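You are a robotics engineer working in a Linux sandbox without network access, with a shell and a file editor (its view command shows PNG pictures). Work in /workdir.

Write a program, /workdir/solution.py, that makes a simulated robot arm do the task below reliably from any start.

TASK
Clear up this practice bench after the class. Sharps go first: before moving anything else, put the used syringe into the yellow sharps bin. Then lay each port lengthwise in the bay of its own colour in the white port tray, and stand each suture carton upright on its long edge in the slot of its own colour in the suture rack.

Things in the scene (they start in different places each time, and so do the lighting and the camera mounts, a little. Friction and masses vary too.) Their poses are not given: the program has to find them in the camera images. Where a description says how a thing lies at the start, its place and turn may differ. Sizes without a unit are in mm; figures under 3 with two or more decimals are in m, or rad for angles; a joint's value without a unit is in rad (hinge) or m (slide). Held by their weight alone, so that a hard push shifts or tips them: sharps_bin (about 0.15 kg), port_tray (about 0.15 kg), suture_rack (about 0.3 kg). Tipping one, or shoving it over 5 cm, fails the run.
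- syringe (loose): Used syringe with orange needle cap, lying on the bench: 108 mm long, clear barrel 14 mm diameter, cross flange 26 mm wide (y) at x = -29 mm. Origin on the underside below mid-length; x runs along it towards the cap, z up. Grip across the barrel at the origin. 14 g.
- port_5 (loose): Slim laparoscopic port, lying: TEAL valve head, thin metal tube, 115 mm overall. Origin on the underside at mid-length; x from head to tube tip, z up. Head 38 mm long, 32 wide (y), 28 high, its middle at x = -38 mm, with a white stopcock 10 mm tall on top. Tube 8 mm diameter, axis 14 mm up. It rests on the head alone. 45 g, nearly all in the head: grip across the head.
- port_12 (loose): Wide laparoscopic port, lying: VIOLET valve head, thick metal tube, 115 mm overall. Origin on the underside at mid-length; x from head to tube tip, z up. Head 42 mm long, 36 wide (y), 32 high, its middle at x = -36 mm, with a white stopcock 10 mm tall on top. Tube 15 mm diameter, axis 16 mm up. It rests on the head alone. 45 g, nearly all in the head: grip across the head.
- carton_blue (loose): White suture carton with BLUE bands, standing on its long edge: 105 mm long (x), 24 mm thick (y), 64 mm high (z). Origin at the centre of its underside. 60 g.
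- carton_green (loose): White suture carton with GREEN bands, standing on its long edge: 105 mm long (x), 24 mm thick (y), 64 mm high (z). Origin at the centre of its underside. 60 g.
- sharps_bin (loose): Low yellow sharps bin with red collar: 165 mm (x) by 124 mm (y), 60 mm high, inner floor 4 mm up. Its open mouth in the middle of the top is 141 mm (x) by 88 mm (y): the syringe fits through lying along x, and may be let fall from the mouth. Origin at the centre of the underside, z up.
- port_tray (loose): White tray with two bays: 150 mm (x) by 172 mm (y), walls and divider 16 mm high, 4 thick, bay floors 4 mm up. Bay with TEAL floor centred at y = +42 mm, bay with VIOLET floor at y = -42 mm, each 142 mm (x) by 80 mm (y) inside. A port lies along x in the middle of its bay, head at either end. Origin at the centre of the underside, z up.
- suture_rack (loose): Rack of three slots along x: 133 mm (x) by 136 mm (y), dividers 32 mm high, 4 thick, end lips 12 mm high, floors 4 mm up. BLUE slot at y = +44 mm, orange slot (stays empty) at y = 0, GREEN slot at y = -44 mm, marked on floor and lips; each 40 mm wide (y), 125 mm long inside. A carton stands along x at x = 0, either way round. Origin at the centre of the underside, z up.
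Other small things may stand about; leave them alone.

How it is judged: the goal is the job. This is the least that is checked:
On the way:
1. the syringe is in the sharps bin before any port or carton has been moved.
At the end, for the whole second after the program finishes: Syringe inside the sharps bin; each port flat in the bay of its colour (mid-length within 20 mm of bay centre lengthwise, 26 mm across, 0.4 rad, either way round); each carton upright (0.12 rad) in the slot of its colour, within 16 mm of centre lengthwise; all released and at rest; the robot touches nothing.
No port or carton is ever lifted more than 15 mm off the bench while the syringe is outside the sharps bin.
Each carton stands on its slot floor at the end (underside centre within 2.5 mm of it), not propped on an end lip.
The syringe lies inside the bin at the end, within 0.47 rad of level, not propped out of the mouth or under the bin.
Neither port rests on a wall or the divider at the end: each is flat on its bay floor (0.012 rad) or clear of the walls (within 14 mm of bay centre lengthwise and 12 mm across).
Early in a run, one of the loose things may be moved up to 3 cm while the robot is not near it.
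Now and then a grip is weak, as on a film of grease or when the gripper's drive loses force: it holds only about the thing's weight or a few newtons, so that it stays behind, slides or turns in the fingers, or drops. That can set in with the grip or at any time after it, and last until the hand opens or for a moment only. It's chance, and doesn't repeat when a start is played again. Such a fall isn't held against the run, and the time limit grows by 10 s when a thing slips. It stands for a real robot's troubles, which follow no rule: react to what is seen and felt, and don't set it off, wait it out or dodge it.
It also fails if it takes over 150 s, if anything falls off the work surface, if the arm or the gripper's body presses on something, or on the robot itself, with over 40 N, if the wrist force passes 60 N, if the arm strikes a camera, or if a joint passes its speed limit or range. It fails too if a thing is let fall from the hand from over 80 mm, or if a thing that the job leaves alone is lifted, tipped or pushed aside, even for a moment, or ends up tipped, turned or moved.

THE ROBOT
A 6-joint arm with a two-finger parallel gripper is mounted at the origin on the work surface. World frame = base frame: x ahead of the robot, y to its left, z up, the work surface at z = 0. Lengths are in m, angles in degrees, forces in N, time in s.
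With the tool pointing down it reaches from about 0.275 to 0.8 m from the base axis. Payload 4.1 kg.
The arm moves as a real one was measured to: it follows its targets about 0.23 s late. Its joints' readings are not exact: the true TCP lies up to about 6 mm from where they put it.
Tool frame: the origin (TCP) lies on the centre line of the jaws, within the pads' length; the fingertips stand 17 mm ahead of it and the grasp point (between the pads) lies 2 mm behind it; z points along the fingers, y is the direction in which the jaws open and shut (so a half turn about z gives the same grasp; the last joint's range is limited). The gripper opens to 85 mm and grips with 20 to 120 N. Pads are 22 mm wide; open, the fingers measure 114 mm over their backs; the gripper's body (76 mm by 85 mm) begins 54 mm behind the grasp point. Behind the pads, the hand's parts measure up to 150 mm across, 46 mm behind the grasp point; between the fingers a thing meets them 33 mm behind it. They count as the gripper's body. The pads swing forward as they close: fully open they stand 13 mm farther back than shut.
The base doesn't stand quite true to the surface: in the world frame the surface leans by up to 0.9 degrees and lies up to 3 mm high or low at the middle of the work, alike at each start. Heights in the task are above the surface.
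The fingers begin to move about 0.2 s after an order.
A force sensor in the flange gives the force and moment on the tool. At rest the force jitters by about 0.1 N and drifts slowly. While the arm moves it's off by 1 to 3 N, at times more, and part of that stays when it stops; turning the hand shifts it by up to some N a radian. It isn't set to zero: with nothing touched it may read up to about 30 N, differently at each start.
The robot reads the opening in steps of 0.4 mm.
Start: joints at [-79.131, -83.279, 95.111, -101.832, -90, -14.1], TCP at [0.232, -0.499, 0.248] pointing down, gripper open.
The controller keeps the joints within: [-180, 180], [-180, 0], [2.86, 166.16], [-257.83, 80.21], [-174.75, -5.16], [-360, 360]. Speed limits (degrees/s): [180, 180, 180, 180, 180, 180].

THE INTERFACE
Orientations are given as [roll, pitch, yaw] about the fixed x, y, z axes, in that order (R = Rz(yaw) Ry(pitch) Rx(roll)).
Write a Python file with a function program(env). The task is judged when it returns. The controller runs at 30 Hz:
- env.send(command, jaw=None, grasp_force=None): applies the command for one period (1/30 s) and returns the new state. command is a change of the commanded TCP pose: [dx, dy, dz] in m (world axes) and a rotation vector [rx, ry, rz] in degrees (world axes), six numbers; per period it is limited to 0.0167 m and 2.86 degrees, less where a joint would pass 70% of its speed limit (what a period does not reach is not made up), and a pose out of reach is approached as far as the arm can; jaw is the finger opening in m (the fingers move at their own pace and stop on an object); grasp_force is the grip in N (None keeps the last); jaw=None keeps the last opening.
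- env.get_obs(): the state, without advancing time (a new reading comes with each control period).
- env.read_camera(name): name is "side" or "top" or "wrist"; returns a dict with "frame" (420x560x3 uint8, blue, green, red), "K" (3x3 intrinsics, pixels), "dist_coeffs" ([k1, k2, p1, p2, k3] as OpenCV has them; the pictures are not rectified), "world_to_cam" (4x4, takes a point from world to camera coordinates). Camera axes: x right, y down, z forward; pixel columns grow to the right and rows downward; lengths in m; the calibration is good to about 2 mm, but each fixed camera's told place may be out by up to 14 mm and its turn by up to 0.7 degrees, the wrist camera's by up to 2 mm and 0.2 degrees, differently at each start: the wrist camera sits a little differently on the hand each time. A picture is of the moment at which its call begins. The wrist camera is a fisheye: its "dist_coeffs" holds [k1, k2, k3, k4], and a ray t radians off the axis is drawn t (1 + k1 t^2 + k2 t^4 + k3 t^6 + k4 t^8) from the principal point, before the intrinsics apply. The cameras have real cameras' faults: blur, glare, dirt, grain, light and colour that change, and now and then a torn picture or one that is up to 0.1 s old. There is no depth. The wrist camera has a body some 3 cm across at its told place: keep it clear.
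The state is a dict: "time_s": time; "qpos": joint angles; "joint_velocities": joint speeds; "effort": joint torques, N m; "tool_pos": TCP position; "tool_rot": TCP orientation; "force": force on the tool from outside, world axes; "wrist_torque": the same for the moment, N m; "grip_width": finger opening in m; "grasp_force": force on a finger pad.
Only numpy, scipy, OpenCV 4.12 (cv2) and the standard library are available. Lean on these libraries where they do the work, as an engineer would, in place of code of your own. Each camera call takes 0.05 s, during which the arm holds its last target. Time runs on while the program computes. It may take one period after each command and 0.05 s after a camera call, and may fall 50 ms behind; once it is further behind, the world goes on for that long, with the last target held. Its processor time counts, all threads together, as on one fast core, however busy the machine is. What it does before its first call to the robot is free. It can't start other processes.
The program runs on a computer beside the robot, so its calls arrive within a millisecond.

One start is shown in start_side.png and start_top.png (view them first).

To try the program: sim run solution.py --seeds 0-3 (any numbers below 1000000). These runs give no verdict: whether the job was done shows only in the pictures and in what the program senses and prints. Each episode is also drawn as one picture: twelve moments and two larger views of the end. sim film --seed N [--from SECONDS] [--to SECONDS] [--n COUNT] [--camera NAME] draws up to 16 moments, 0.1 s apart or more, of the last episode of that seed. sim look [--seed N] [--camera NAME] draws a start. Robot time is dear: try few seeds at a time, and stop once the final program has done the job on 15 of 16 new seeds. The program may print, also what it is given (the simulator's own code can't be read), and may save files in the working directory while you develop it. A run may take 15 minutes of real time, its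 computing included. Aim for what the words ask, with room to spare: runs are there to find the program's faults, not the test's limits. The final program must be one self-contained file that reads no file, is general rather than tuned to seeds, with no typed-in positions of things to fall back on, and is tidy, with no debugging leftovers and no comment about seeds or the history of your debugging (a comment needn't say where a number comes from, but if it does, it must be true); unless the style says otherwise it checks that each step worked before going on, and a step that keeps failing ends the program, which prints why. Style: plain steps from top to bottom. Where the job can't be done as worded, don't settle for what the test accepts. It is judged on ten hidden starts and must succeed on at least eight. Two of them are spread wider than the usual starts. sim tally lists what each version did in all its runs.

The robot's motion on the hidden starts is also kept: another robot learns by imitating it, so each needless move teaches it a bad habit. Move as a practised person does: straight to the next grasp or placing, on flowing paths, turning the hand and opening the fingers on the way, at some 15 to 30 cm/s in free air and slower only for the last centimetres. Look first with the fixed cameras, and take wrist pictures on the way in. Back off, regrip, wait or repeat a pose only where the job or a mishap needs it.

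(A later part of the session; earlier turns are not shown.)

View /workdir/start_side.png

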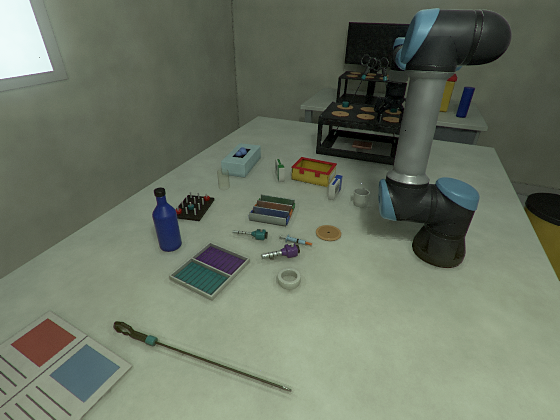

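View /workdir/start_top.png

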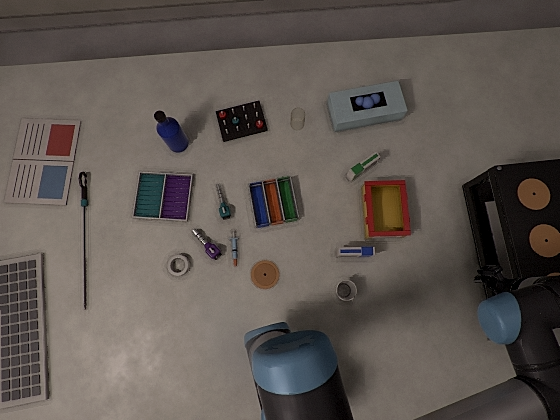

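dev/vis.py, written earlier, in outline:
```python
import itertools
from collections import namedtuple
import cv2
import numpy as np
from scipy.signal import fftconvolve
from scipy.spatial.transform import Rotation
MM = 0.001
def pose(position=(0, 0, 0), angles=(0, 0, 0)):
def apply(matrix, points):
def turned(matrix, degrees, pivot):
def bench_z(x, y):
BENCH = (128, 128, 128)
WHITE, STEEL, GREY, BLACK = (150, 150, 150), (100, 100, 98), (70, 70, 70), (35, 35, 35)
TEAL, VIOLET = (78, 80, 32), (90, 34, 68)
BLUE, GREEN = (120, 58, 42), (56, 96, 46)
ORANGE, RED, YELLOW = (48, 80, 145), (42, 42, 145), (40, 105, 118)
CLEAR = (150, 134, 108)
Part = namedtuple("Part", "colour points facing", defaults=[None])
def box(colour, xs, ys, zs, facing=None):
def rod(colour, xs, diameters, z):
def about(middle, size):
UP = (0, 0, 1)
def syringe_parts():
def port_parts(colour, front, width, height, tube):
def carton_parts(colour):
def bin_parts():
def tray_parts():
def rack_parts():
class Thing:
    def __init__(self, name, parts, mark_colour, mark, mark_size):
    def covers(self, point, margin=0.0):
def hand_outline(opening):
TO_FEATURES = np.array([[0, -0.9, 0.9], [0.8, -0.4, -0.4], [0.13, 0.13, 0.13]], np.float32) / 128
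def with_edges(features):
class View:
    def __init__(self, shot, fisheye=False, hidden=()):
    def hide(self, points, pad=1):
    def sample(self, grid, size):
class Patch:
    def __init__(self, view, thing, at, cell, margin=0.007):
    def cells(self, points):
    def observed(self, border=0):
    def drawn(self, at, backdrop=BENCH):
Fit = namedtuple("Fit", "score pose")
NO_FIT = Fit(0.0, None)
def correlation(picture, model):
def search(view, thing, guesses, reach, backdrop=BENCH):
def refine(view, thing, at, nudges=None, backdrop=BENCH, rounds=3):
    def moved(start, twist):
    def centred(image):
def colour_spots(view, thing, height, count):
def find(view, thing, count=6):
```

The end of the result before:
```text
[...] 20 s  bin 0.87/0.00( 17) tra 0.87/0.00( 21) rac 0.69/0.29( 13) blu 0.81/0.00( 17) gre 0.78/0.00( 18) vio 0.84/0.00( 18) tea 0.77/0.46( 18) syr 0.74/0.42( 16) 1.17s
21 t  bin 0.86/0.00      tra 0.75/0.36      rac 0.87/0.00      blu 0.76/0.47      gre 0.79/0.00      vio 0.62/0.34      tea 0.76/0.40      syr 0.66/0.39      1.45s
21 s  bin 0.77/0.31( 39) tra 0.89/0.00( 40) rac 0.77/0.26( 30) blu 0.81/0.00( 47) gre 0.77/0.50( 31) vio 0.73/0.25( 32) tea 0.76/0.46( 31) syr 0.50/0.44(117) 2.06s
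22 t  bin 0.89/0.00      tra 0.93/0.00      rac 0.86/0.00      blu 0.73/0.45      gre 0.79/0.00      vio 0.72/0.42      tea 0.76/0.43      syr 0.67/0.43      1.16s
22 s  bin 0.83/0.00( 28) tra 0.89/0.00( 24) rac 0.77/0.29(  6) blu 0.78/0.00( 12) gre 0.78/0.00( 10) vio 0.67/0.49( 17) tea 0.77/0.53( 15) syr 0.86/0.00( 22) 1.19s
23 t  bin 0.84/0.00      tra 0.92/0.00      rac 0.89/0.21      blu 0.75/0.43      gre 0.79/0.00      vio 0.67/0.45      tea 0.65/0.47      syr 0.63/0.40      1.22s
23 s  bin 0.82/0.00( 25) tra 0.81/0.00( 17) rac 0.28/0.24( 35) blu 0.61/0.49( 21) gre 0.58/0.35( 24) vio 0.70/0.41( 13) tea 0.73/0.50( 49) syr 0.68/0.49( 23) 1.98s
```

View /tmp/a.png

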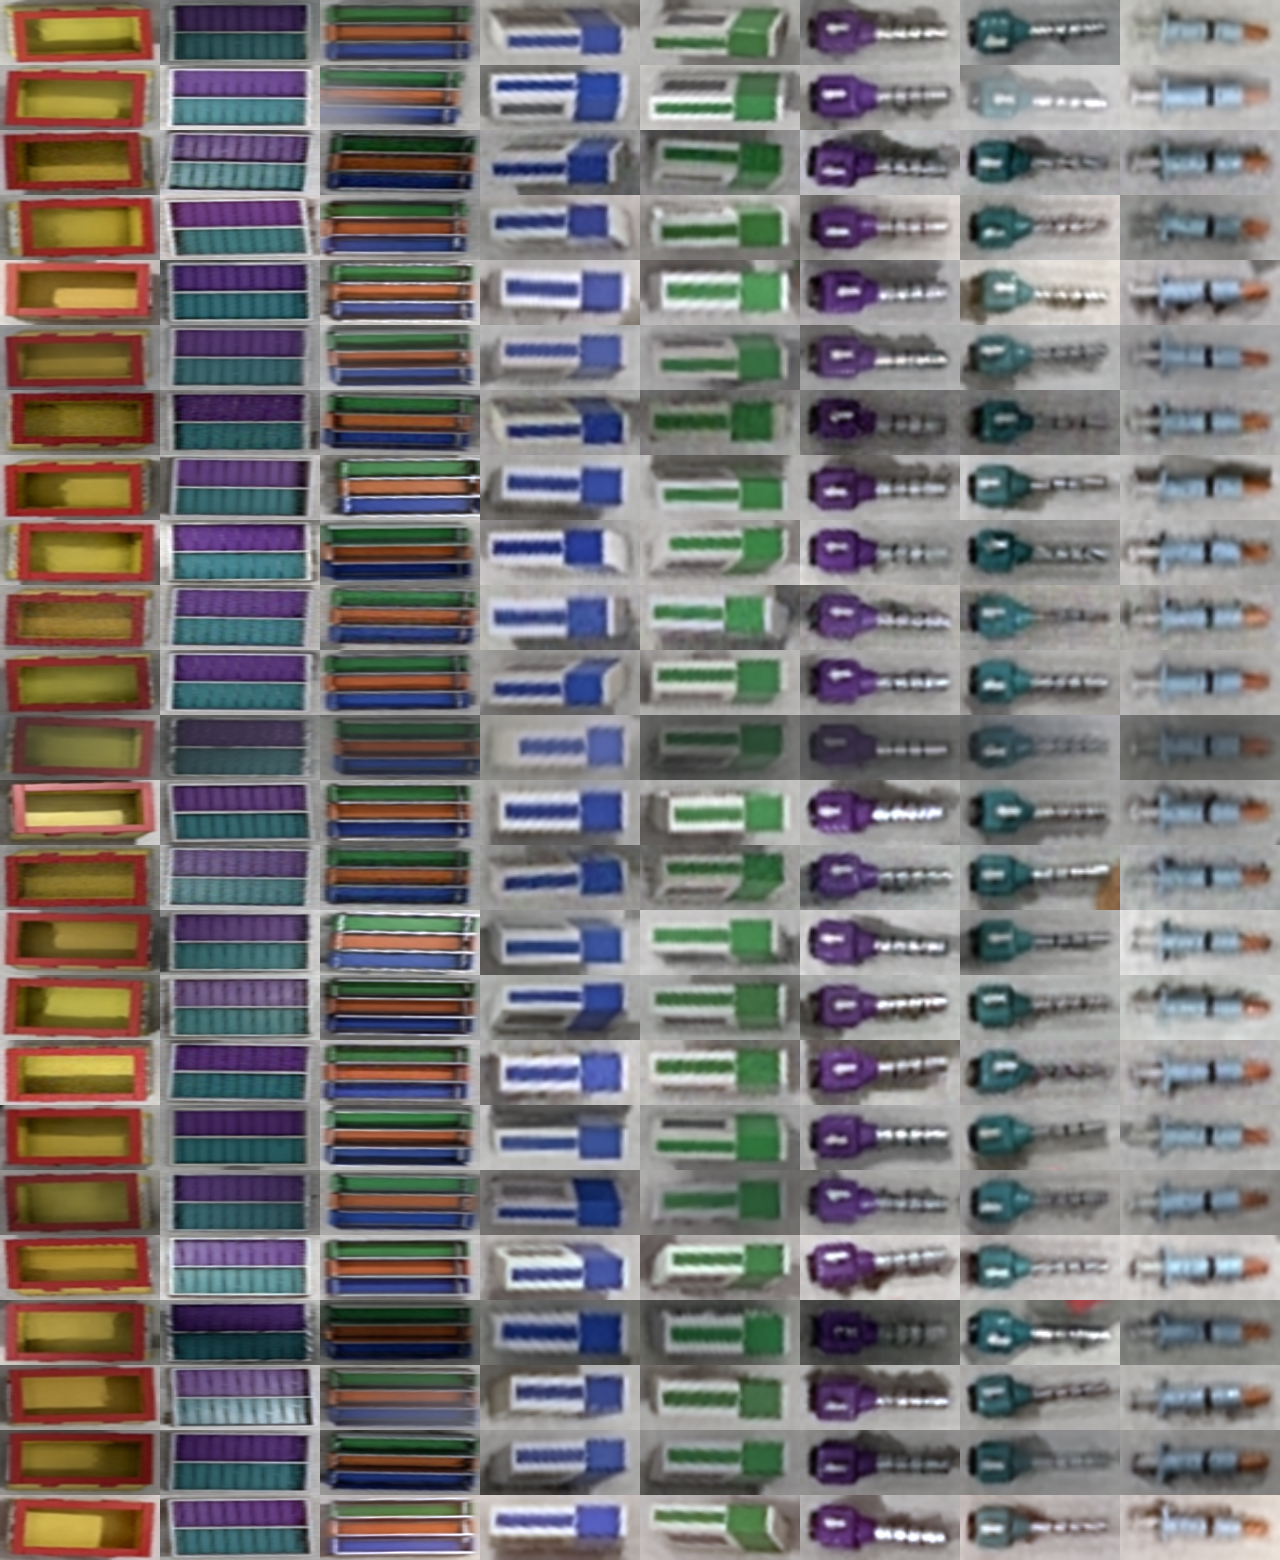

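```bash
cd /workdir/dev; cat > t6.py <<'E'
import pickle,glob,time,sys
from vis import *
PP=pickle.load(open('data/poses.pkl','rb'));T=make();out=[]
def top_points(th):
    xs=np.linspace(th.low[0],th.high[0],30);ys=np.linspace(th.low[1],th.high[1],20)
    if th.name in('violet','teal','syringe'): return apply(th.pose,th.points)
    return apply(th.pose,np.array([(x,y,th.high[2]) for x in xs for y in ys]))
def clear(hand,w,P):
    q=apply(np.linalg.inv(hand),P);o=hand_outline(w)[::-1]
    return np.max([np.abs(q[:,1])-np.interp(q[:,2],o[:,0],o[:,2]),np.abs(q[:,0])-np.interp(q[:,2],o[:,0],o[:,3]),q[:,2]-o[-1,0]],0).min()
for k,f in enumerate(sorted(glob.glob('data/start_*'))):
    d=pickle.load(open(f,'rb'));v=View(d['top'])
    for th in T: th.pose=PP[k][th.name]
    cell=.002;grid=np.array([[0,-cell,.95],[-cell,0,.6],[0,0,.05]])
    F,seen=v.sample(grid,(600,400));g=np.clip(F[...,2]*400,0,255).astype(np.uint8)
    im=np.clip(F[...,:3]@np.linalg.inv(TO_FEATURES).T*1.2,0,255).astype(np.uint8).copy()
    t=time.time();C=cv2.HoughCircles(g,cv2.HOUGH_GRADIENT,1,20,param1=40,param2=18,minRadius=12,maxRadius=19);t=time.time()-t
    cups=[]
    for c in ([] if C is None else C[0]):
        p=grid@(c[0],c[1],1)
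        if any(o.covers(p,.015) for o in T): continue
        cv2.circle(im,(int(c[0]),int(c[1])),int(c[2])+3,(0,0,255));a=np.arange(24)*np.pi/12
        cups.append(p+np.c_[np.cos(a)*.032,np.sin(a)*.032,0*a+.015])
    out.append(cv2.resize(im,None,fx=.7,fy=.7,interpolation=cv2.INTER_AREA));s=''
    for th,(x,z,w) in zip(T[3:],[(0,.056,.042),(0,.056,.042),(-.036,.027,.052),(-.038,.025,.048),(0,.0195,.03)]):
        h=th.pose@pose((x,0,z),(180,0,0))
        c=min((clear(h,w,top_points(o)),o.name) for o in T if o is not th);cc=min(clear(h,w,p) for p in cups)
        s+=f' {th.name[:3]} {c[0]*1e3:3.0f} {c[1][:3]} {cc*1e3:3.0f} |'
    print(k,s,round(t,3))
cv2.imwrite('/tmp/a.png',np.vstack([np.hstack(out[i*4:i*4+4]) for i in range(6)]))
d=pickle.load(open(sorted(glob.glob('data/start_*'))[0],'rb'))
def ray(c,u,v):
    W=np.linalg.inv(d[c]['world_to_cam']);n=cv2.undistortPoints(np.array([[[u,v]]],float),d[c]['K'],np.array(d[c]['dist_coeffs']))[0,0]
    return W[:3,3],W[:3,:3]@[*n,1]
cv2.imwrite('/tmp/b.png',cv2.resize(d['side']['frame'][140:330,120:400],None,fx=5,fy=5,interpolation=cv2.INTER_CUBIC))
E
OMP_NUM_THREADS=1 python3 t6.py
```

View /tmp/a.png

View /tmp/b.png

```text
0  blu  73 bin 147 | gre  33 blu 129 | vio  51 tra  73 | tea  36 tra 186 | syr  83 blu  48 | 0.003
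1  blu  56 vio 226 | gre  94 rac 139 | vio  19 bin 165 | tea  53 syr  -2 | syr  65 tea  60 | 0.002
2  blu  42 rac 165 | gre  86 blu   8 | vio  61 tra  53 | tea  98 tra  50 | syr 100 vio  40 | 0.002
3  blu  75 gre 102 | gre  69 vio  64 | vio -14 gre  95 | tea  31 bin 114 | syr  -4 blu 172 | 0.003
4  blu  40 bin 129 | gre  34 syr 138 | vio  47 tra  82 | tea   7 blu 141 | syr  26 rac 183 | 0.002
5  blu  69 tea  19 | gre  33 syr  73 | vio  34 gre  36 | tea  35 tra 131 | syr   4 gre  40 | 0.002
6  blu  28 syr 158 | gre  87 vio  83 | vio   5 gre 137 | tea  54 vio 216 | syr   1 blu 186 | 0.003
7  blu  45 tea  28 | gre  33 syr  45 | vio  14 blu  41 | tea   7 rac 174 | syr   5 gre  97 | 0.002
8  blu  55 gre 128 | gre  57 blu 174 | vio  25 tea  29 | tea  22 vio  76 | syr  21 bin  56 | 0.002
9  blu   7 gre 102 | gre  35 blu 169 | vio  16 syr  51 | tea  20 bin  -5 | syr  11 vio 111 | 0.003
10  blu  21 rac 257 | gre  93 tra  76 | vio  58 rac 161 | tea  28 bin 117 | syr  41 tea  74 | 0.003
11  blu  61 bin 135 | gre 103 rac  58 | vio  29 tra  33 | tea  14 vio  73 | syr -16 bin  87 | 0.002
12  blu  95 rac  60 | gre  24 vio 150 | vio  26 gre 183 | tea   7 syr 130 | syr  11 tea 102 | 0.003
13  blu  59 gre  24 | gre  75 blu 143 | vio  13 syr 143 | tea  42 syr  86 | syr  25 vio 100 | 0.003
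14  blu  48 gre 105 | gre  57 blu  72 | vio  59 gre 203 | tea 128 syr  43 | syr  42 tra 132 | 0.002
15  blu  28 rac 137 | gre  47 rac  53 | vio  10 tra  65 | tea   8 bin 168 | syr  52 tra 252 | 0.002
16  blu  37 bin  45 | gre  63 syr  13 | vio -13 bin  89 | tea  70 tra  61 | syr  80 rac 107 | 0.003
17  blu  34 rac  28 | gre  41 tra  96 | vio  14 gre 125 | tea -12 bin 158 | syr  15 bin 101 | 0.002
18  blu  27 tra 183 | gre  85 syr  66 | vio  29 rac 110 | tea  61 bin  50 | syr  10 bin  90 | 0.002
19  blu  26 gre 168 | gre  67 blu 165 | vio  33 syr 139 | tea  38 blu  76 | syr  48 rac  90 | 0.002
20  blu  45 bin  90 | gre  16 vio 185 | vio  -5 gre  97 | tea  18 bin 146 | syr  74 bin  47 | 0.002
21  blu 109 syr 285 | gre  55 syr  64 | vio  53 tea  44 | tea  75 vio   3 | syr  68 bin  58 | 0.002
22  blu  58 rac 106 | gre  60 blu  51 | vio  11 tea 125 | tea  12 vio  49 | syr  24 tra 180 | 0.002
23  blu  28 syr  48 | gre  88 bin  95 | vio  16 tra 122 | tea  -7 blu  37 | syr  19 blu 104 | 0.002
```

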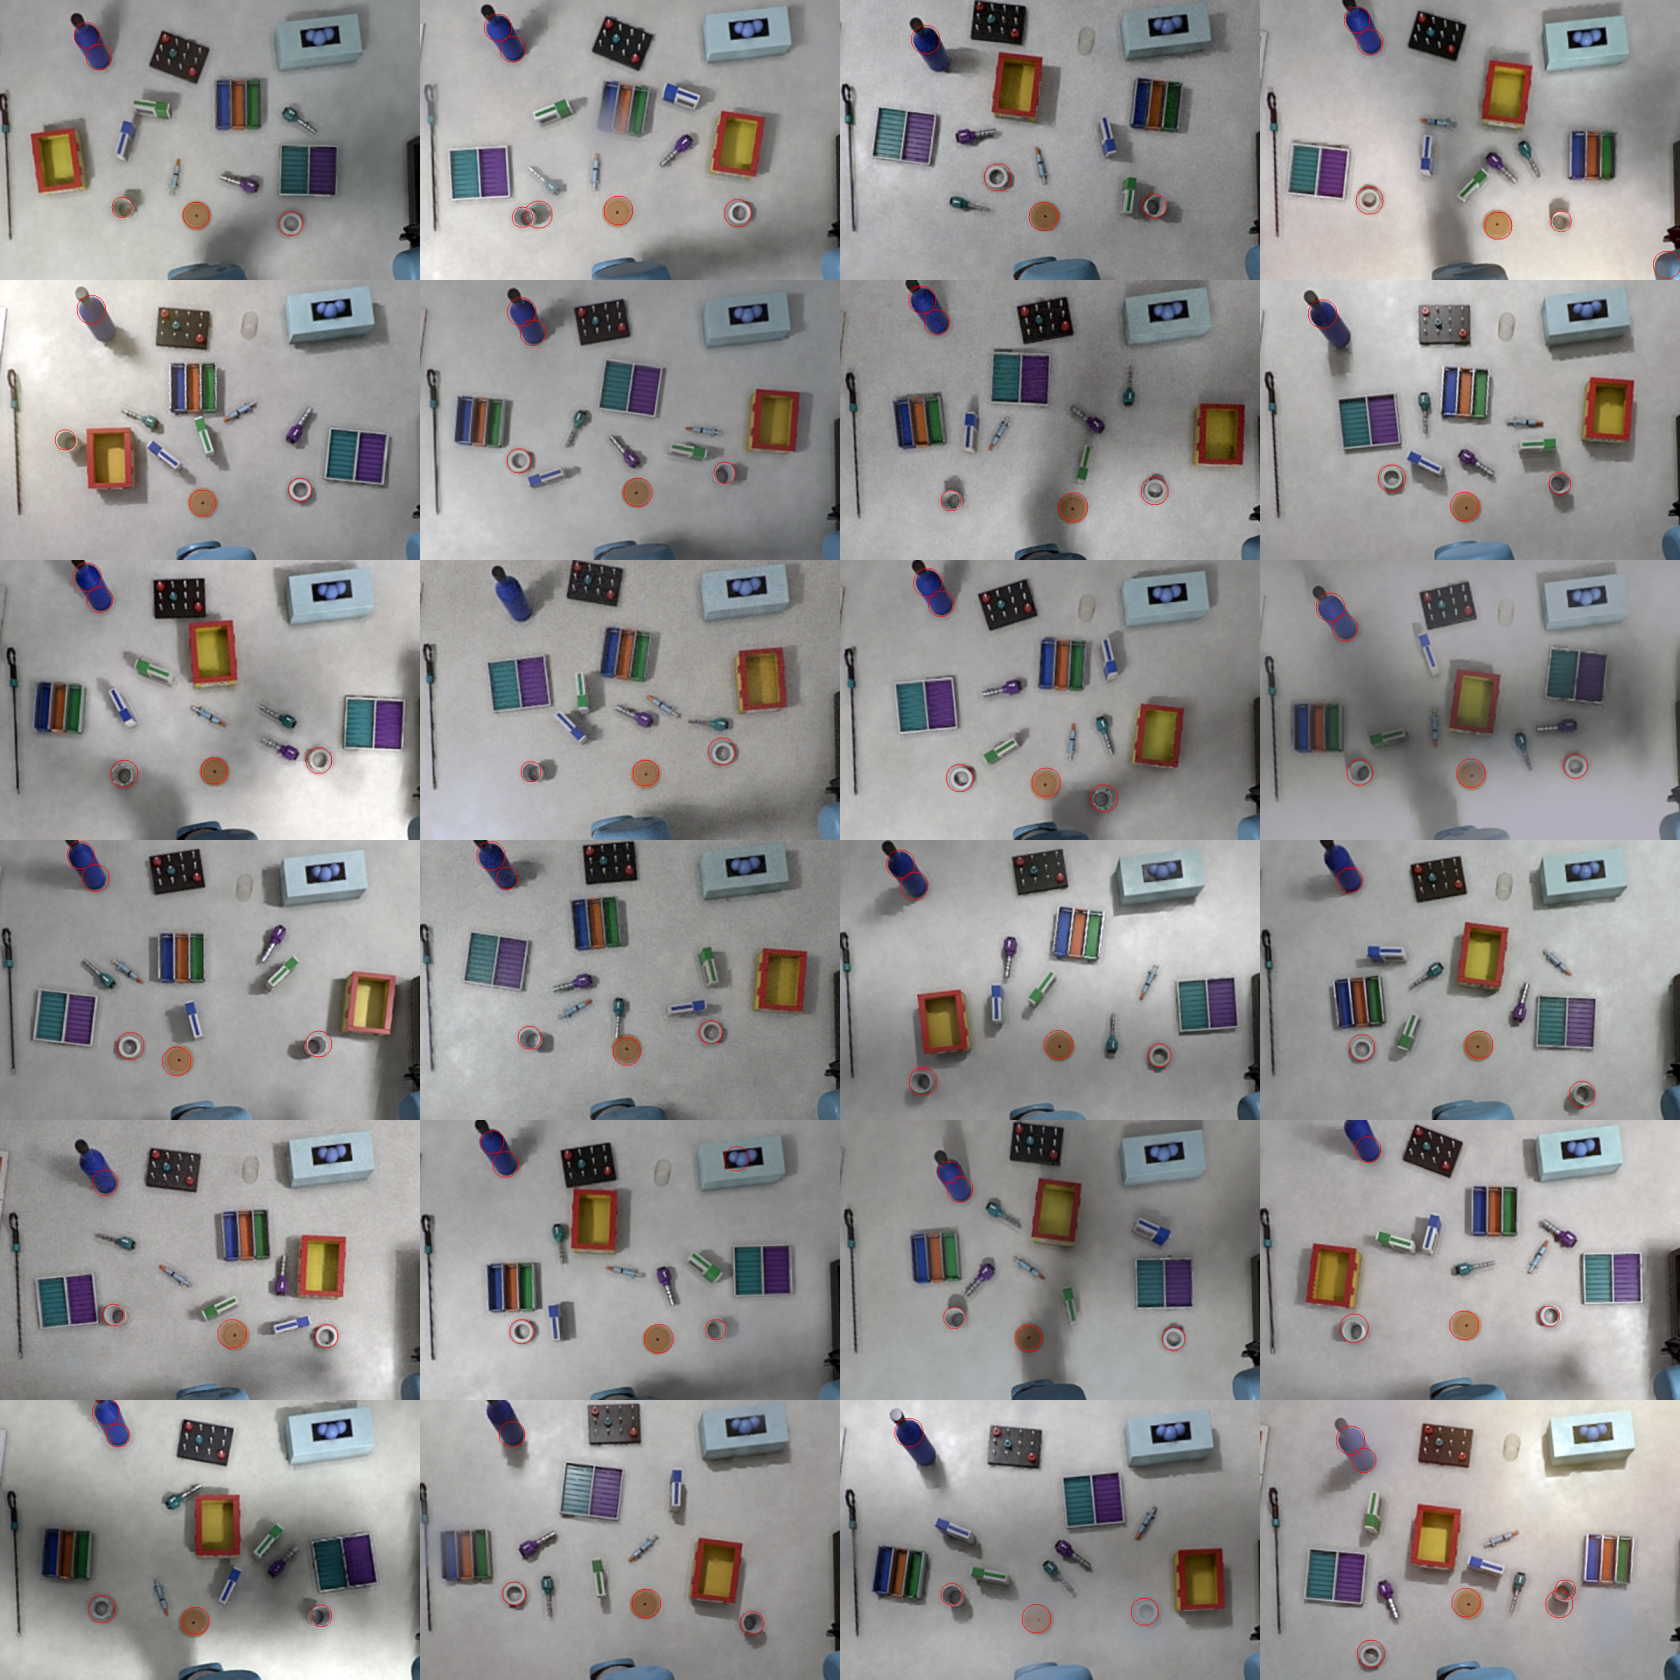

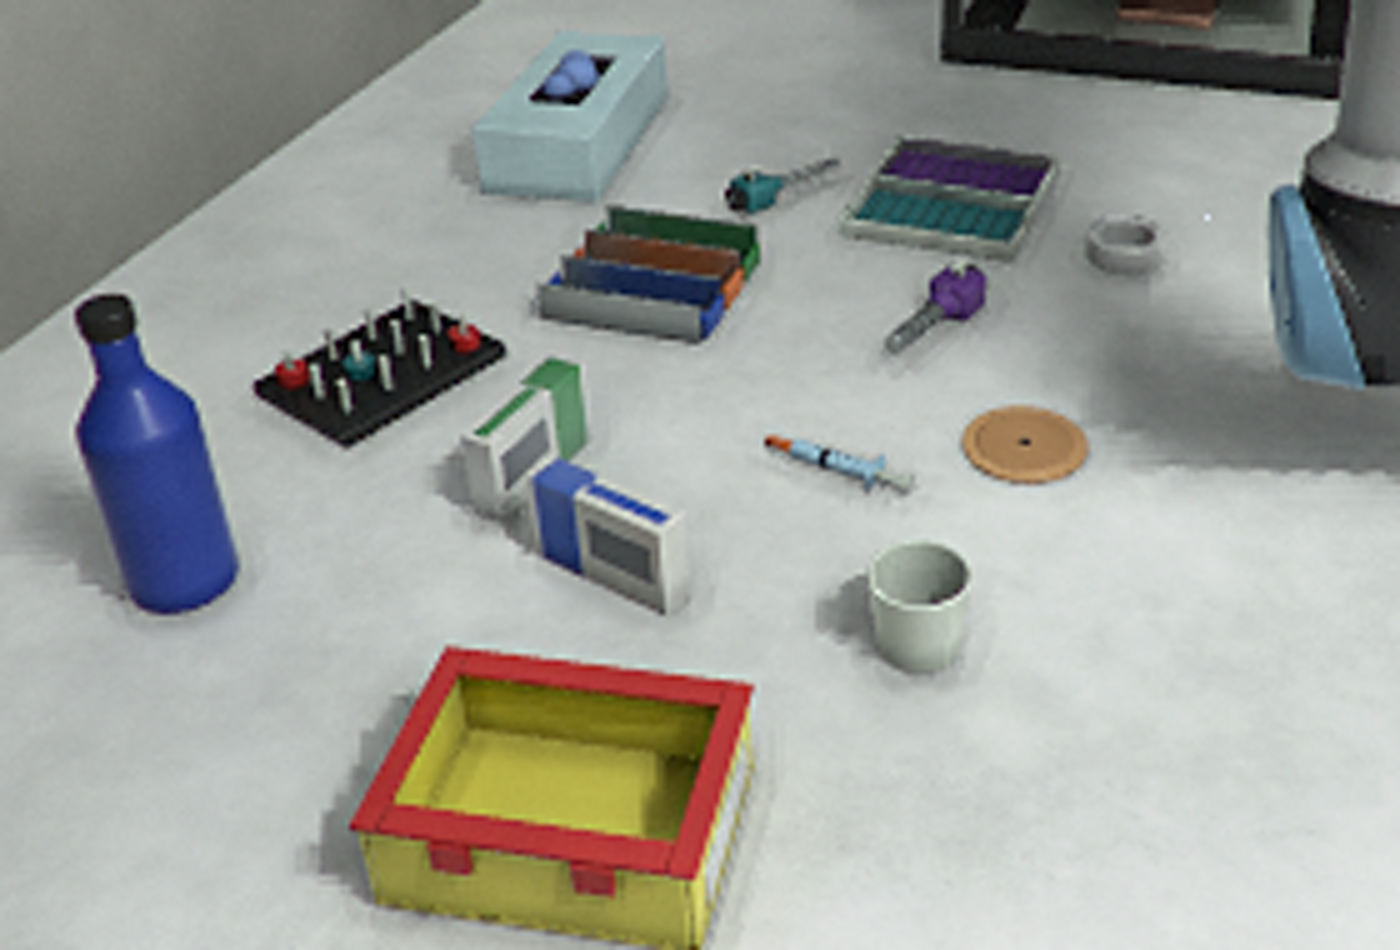

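```bash
cd /workdir/dev; cat > t7.py <<'E'
import pickle,glob,time,sys
from vis import *
cv2.setNumThreads(1)
np.set_printoptions(precision=1,suppress=True,linewidth=200)
PP=pickle.load(open('data/poses.pkl','rb'))[0];T={t.name:t for t in make()}
def hand_bodies(w):
    o=hand_outline(w)
    return [np.array([(sx*r[3],s*y,r[0]) for r in pair for y in r[1:3] for sx in(-1,1)]) for pair in itertools.pairwise(o) for s in(-1,1)]
def wv(s,d):
    H=pose(s['tool_pos'],s['tool_rot']);return View(d,True,[apply(H,b) for b in hand_bodies(s['grip_width'])])
def yaw(p):return np.degrees(np.arctan2(p[1,0],p[0,0]))
log,pics=pickle.load(open('data/survey.pkl','rb'));out=[];ref={}
for n,s,d in pics:
    if n=='side':continue
    th=T[{'syr':'syringe'}.get(n,n)];t=time.process_time();v=wv(s,d);t1=time.process_time();g=PP[th.name]
    r=search(v,th,[turned(g,a,g[:3,3]) for a in range(-30,31,10)],.045);t2=time.process_time();f=refine(v,th,r.pose,rounds=4);t3=time.process_time()
    f2=refine(v,th,f.pose);f4=refine(v,th,f2.pose,np.eye(6)[[0,1,2,5]],rounds=8)
    print(n,f'{r.score:.2f} {f.score:.2f}',(f.pose-g)[:3,3]*1e3,round(yaw(f.pose),1),(f2.pose-g)[:3,3]*1e3,round(yaw(f2.pose),1),'free z',(f4.pose-g)[:3,3]*1e3,np.diff([t,t1,t2,t3])*1e3)
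    ref[th.name]=f2.pose
    p=Patch(v,th,f.pose,th.cell);im=np.vstack([p.observed()[0],p.drawn(f.pose)])[...,:3]@np.linalg.inv(TO_FEATURES).T
    out.append(cv2.resize(np.clip(im*1.3,0,255).astype(np.uint8),(300,300)))
    if len(out) in(2,10): out.append(cv2.resize(cv2.addWeighted(v.picture[...,:3],.5,d['frame'],1.5,0),(300,300)))
cv2.imwrite('/tmp/a.png',np.vstack([np.hstack(out[i*6:i*6+6]) for i in range(3)]))
log,pics=pickle.load(open(sorted(glob.glob('data/touch*'),key=__import__('os').path.getmtime)[0],'rb'))
ts=np.array([l[2]['time_s'] for l in log]);ps=np.array([l[2]['tool_pos'] for l in log]);V=np.gradient(ps,ts,axis=0)
for s,d in pics:
    v=wv(s,d);vel=V[np.argmin(abs(ts-s['time_s']))];o=''
    for n,th in T.items():
        if np.linalg.norm(ref[n][:2,3]-s['tool_pos'][:2])>.15: continue
        f=refine(v,th,search(v,th,[ref[n]],.04).pose)
        if f.score>.4:o+=f' | {n} {f.score:.2f} {(f.pose-ref[n])[:2,3]*1e3} {yaw(f.pose)-yaw(ref[n]):.1f}'
    if o:print(round(s['time_s'],2),vel*1e3,o)
E
OMP_NUM_THREADS=1 python3 t7.py
```

View /tmp/a.png

```text
tray 0.88 0.95 [ 12.9 -22.    0. ] -1.6 [ 13.1 -21.7   0. ] -1.4 free z [ 12.9 -22.   -0.8] [ 4.4 18.   9.1]
tray 0.65 0.89 [ 18.4 -21.6   0. ] -1.9 [ 13.9 -21.4   0. ] -1.9 free z [ 13.4 -21.7  -0.8] [ 2.3 14.9  9.2]
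teal 0.78 0.83 [ 13.9 -22.2   0. ] -122.3 [ 13.7 -22.4   0. ] -122.1 free z [ 13.1 -24.7  -7.3] [ 4.8 31.9 15. ]
Traceback (most recent call last):
  File "/workdir/dev/t7.py", line 18, in <module>
    print(n,f'{r.score:.2f} {f.score:.2f}',(f.pose-g)[:3,3]*1e3,round(yaw(f.pose),1),(f2.pose-g)[:3,3]*1e3,round(yaw(f2.pose),1),'free z',(f4.pose-g)[:3,3]*1e3,np.diff([t,t1,t2,t3])*1e3)
                                            ~~~~~~^~
TypeError: unsupported operand type(s) for -: 'NoneType' and 'float'
```

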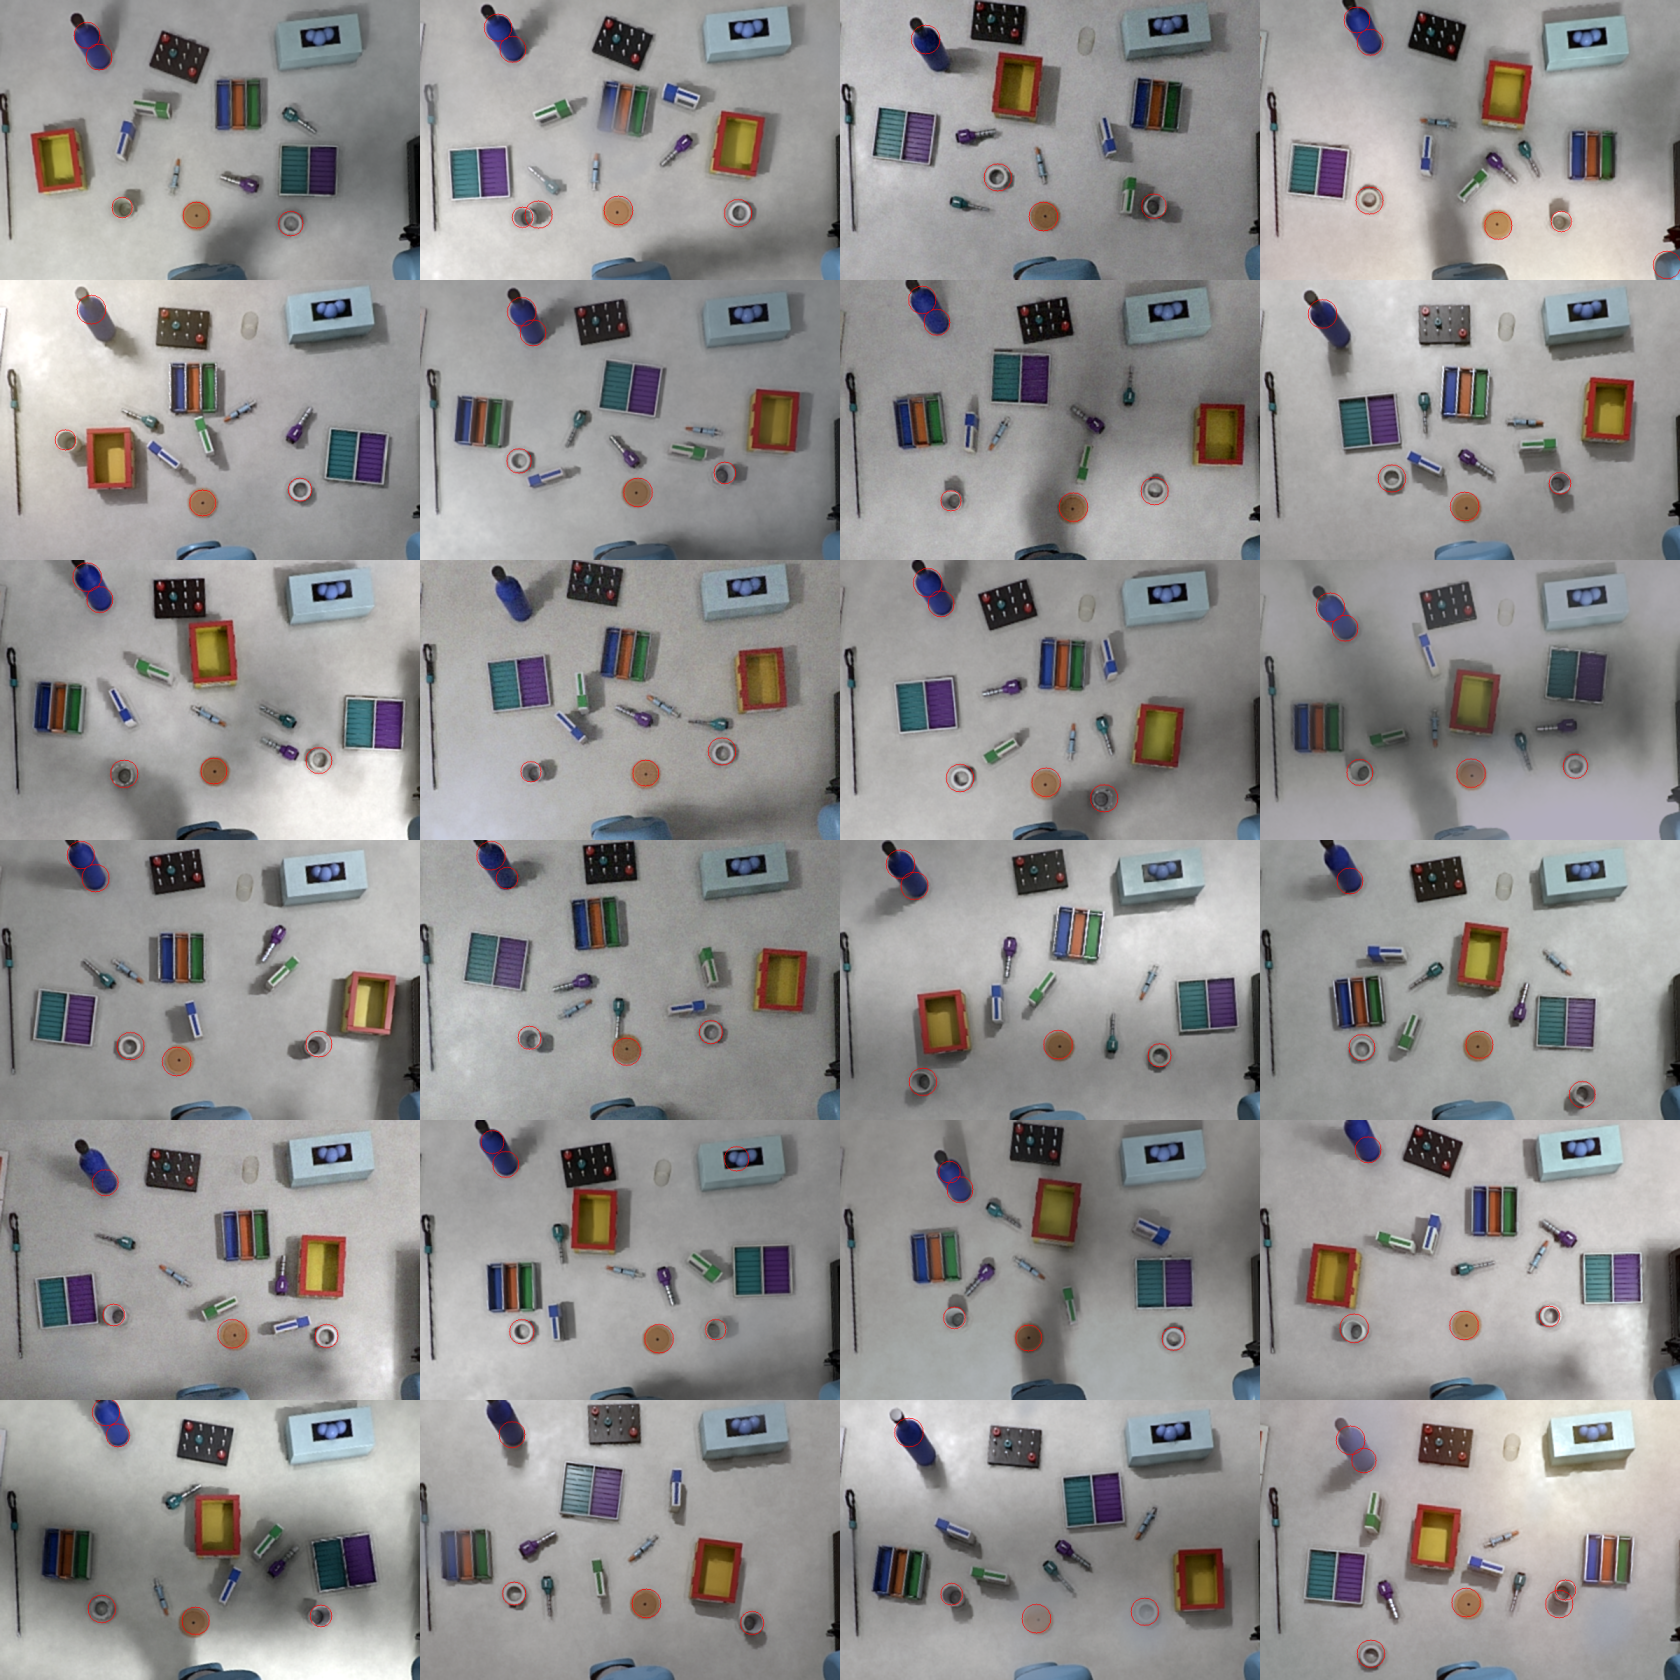

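```bash
cd /workdir/dev; sed -i 's/^    f2=refine(v,th,f.pose);/    if f.pose is None: print(n,"none",r.score);out.append(cv2.resize(v.picture[...,:3],(300,300)));continue\n&/' t7.py; OMP_NUM_THREADS=1 python3 t7.py
```

View /tmp/a.png

```text
tray 0.88 0.95 [ 12.9 -22.    0. ] -1.6 [ 13.1 -21.7   0. ] -1.4 free z [ 12.9 -22.   -0.8] [ 4.9 15.4  9.3]
tray 0.65 0.89 [ 18.4 -21.6   0. ] -1.9 [ 13.9 -21.4   0. ] -1.9 free z [ 13.4 -21.7  -0.8] [ 2.2 15.5  9.3]
teal 0.78 0.83 [ 13.9 -22.2   0. ] -122.3 [ 13.7 -22.4   0. ] -122.1 free z [ 13.1 -24.7  -7.3] [ 2.  14.   6.7]
teal none 0.4874415775124468
rack 0.89 0.90 [ 22.9 -18.4   0. ] 0.5 [ 22.9 -18.6   0. ] 0.5 free z [ 23.2 -18.5   0.8] [ 2.8 13.4  8.3]
rack 0.73 0.84 [ 28.7 -20.3   0. ] 0.3 [ 26.6 -18.9   0. ] 0.2 free z [ 25.6 -18.1   0.2] [ 2.4 14.2  8.6]
violet 0.46 0.52 [ 21.7 -10.2   0. ] 63.1 [ 20.6 -11.7   0. ] 63.3 free z [ 20.1 -13.8  -2.8] [ 4.  21.9  6.4]
violet 0.33 0.29 [28.1 37.   0. ] 73.4 [27.9 37.3  0. ] 74.0 free z [27.9 37.7  0.5] [ 2.  16.3  6.8]
syr 0.72 0.77 [  5.6 -35.6   0. ] -11.1 [  5.5 -35.8   0. ] -10.7 free z [  4.5 -36.3  -3.8] [ 2.5 19.4  8.1]
syr 0.54 0.69 [  5.4 -35.6   0. ] -10.5 [  5.3 -35.7   0. ] -10.5 free z [  4.3 -36.1  -3.4] [ 2.1 14.   5.9]
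green 0.50 0.60 [15.4 -1.4  0. ] -98.1 [15.5 -3.2  0. ] -97.8 free z [14.6 -2.9  5.2] [ 2.5 15.2  5.9]
green 0.28 0.28 [20.1 38.5  0. ] -97.5 [20.1 36.5  0. ] -96.1 free z [21.7 31.8 -7.6] [ 2.2 13.3  6.2]
blue 0.89 0.94 [ 15.  -14.4   0. ] -15.6 [ 14.7 -14.2   0. ] -15.8 free z [ 15.2 -14.4   2.8] [ 2.2 12.8  5.3]
blue 0.76 0.94 [ 14.8 -14.3   0. ] -15.5 [ 14.5 -14.1   0. ] -15.8 free z [ 14.9 -14.    0.6] [ 2.4 13.8  5.4]
bin 0.63 0.89 [ 12.8 -11.5   0. ] 7.9 [ 12.8 -11.6   0. ] 7.9 free z [ 12.6 -11.7  -0.9] [ 2.1 13.8  7.2]
bin 0.50 0.87 [ 12.9 -11.2   0. ] 8.1 [ 12.2 -11.2   0. ] 7.7 free z [ 12.4 -11.6  -1.9] [ 2.  13.1  7.6]
5.82 [114.9  58.4  -0.5]  | tray 0.93 [-0.5 -0.8] 0.9
6.0 [127.6  64.7  -0.3]  | tray 0.93 [-0.1 -0.7] 0.9
6.18 [137.5  70.5  -0.2]  | tray 0.93 [-0.1 -0.5] 0.9
6.37 [145.1  74.1  -0.1]  | tray 0.93 [-0.2 -0.5] 0.9
6.55 [150.8  76.8   0.4]  | tray 0.93 [ 1.1 -0.6] 0.6
6.73 [153.2  78.4   0. ]  | tray 0.87 [9.5 0.6] -0.2 | teal 0.78 [1.3 2.6] -1.6
6.92 [153.3  78.1   0.3]  | tray 0.83 [12.3 -1.3] 0.8 | teal 0.78 [1.3 2.5] -1.0
7.1 [151.5  77.7  -0.5]  | tray 0.78 [13.2 -0.2] -0.1 | teal 0.78 [1.5 2.3] -1.0
7.28 [146.6  75.4  -0.6]  | teal 0.81 [1.7 2.3] -0.8
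7.47 [139.3  71.1   0.1]  | teal 0.83 [1.9 2.3] -0.6
7.65 [130.2  67.5  -0.8]  | teal 0.83 [1.8 2.2] -0.3
7.83 [118.5  60.8   0.2]  | rack 0.76 [-0.9 -1.3] 1.2 | teal 0.81 [1.7 1.7] -0.3
8.02 [104.   53.6   0.4]  | rack 0.77 [2.1 0.4] 0.8 | teal 0.82 [4.8 2.8] 0.1
8.2 [87.  44.7 -0.7]  | rack 0.77 [ 2.1 -1.3] 1.3 | teal 0.41 [16.8 -7.8] 1.7
8.38 [67.9 35.2 -0.7]  | rack 0.78 [ 2.2 -0. ] 1.1
8.57 [46.2 24.1  0.1]  | rack 0.76 [ 4.2 -1.3] 1.6
11.55 [-6.4  1.  91.5]  | rack 0.74 [ 3.2 -1.8] 2.3
11.73 [-26.6   6.5  21.4]  | rack 0.76 [ 3.8 -1.7] 2.0
11.92 [-53.2  12.2   4.9]  | rack 0.77 [ 4.1 -1.3] 1.5
12.1 [-79.1  18.    1.3]  | rack 0.79 [ 2.4 -1. ] 1.1
12.28 [-101.4   23.8    1.1]  | rack 0.80 [ 4.6 -1. ] 1.0
12.47 [-120.4   28.3    1.3]  | rack 0.83 [-0.6 -1. ] 1.0 | teal 0.77 [2.7 1.6] -0.6
12.65 [-136.1   31.4   -0.1]  | rack 0.83 [-9.4 -1. ] 0.8 | teal 0.80 [1.6 2.2] -0.5
12.83 [-146.8   34.5   -0.2]  | rack 0.85 [-8.9 -0.8] 0.7 | teal 0.81 [1.4 2.2] -0.5
13.02 [-153.    35.9    0.6]  | rack 0.88 [-16.3  -0.7] 0.5 | teal 0.81 [1.3 2.2] -0.4
13.2 [-156.4   36.1    0.4]  | rack 0.86 [-20.1  -0.5] 0.0 | teal 0.79 [1.2 2.3] -0.1
18.6 [48.3 74.8  0.2]  | violet 0.40 [ -5.9 -40. ] -1.4
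18.78 [58.8 89.8  0.3]  | violet 0.42 [ -5.6 -40.1] -2.0
18.97 [ 67.5 103.9   0.4]  | violet 0.45 [ -8.2 -39.7] -1.6 | syringe 0.64 [-1.3 -1.3] -0.3
19.15 [ 75.7 116.3   0.1]  | violet 0.50 [ -8.3 -39.6] -1.4 | syringe 0.66 [-1.3 -1.3] -0.3
19.33 [ 81.7 127.   -0.1]  | syringe 0.69 [-2.3 -1.3] 0.0
19.52 [ 87.2 134.3  -0.2]  | syringe 0.73 [-2.3 -1.5] 0.1
19.7 [ 91.  140.9   0. ]  | syringe 0.79 [-2.  -1.5] -0.2
19.88 [ 93.7 145.6  -0.3]  | syringe 0.83 [-1.1 -1.2] 0.7
20.25 [ 95.4 147.7  -0.1]  | blue 0.82 [-2.7 -1.3] 0.7
20.43 [ 94.1 145.8  -0.2]  | blue 0.88 [-3.  -1.5] -0.1 | green 0.64 [ -4.5 -41. ] -1.9
20.62 [ 91.4 142.5  -0.5]  | blue 0.89 [-2.5 -1.8] -0.1 | green 0.62 [ -4.5 -40.2] -1.8
20.8 [ 87.5 137.3  -0.3]  | blue 0.88 [-2.5 -2. ] 0.1 | green 0.45 [ -2.  -21.1] 0.2
20.98 [ 82.6 129.3  -0.3]  | blue 0.80 [-0.1  1.9] -0.1
26.05 [-116.2   27.5    0.5]  | bin 0.80 [-3. -3.] -0.3
26.23 [-131.3   30.1    0.4]  | bin 0.81 [-0.7 -3.4] 0.4
26.42 [-143.    32.6    0.6]  | bin 0.83 [-0.9 -3.2] 0.6
26.6 [-152.7   35.3   -0.4]  | bin 0.85 [-1.  -2.9] 0.8
26.78 [-157.8   36.2    0.3]  | bin 0.87 [-1.2 -2.5] 0.9
26.97 [-159.7   36.7    0.3]  | bin 0.88 [-1.4 -2.1] 0.7
27.15 [-159.    36.3   -0.2]  | bin 0.88 [-1.6 -1.7] 0.6
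27.33 [-154.4   35.4   -0.1]  | bin 0.89 [-3.  -1.5] 0.6
27.52 [-145.4   33.1   -0.2]  | bin 0.88 [-3.2 -1.1] 0.3
27.7 [-135.    30.9    0. ]  | bin 0.87 [-3.1 -1. ] 0.3
```

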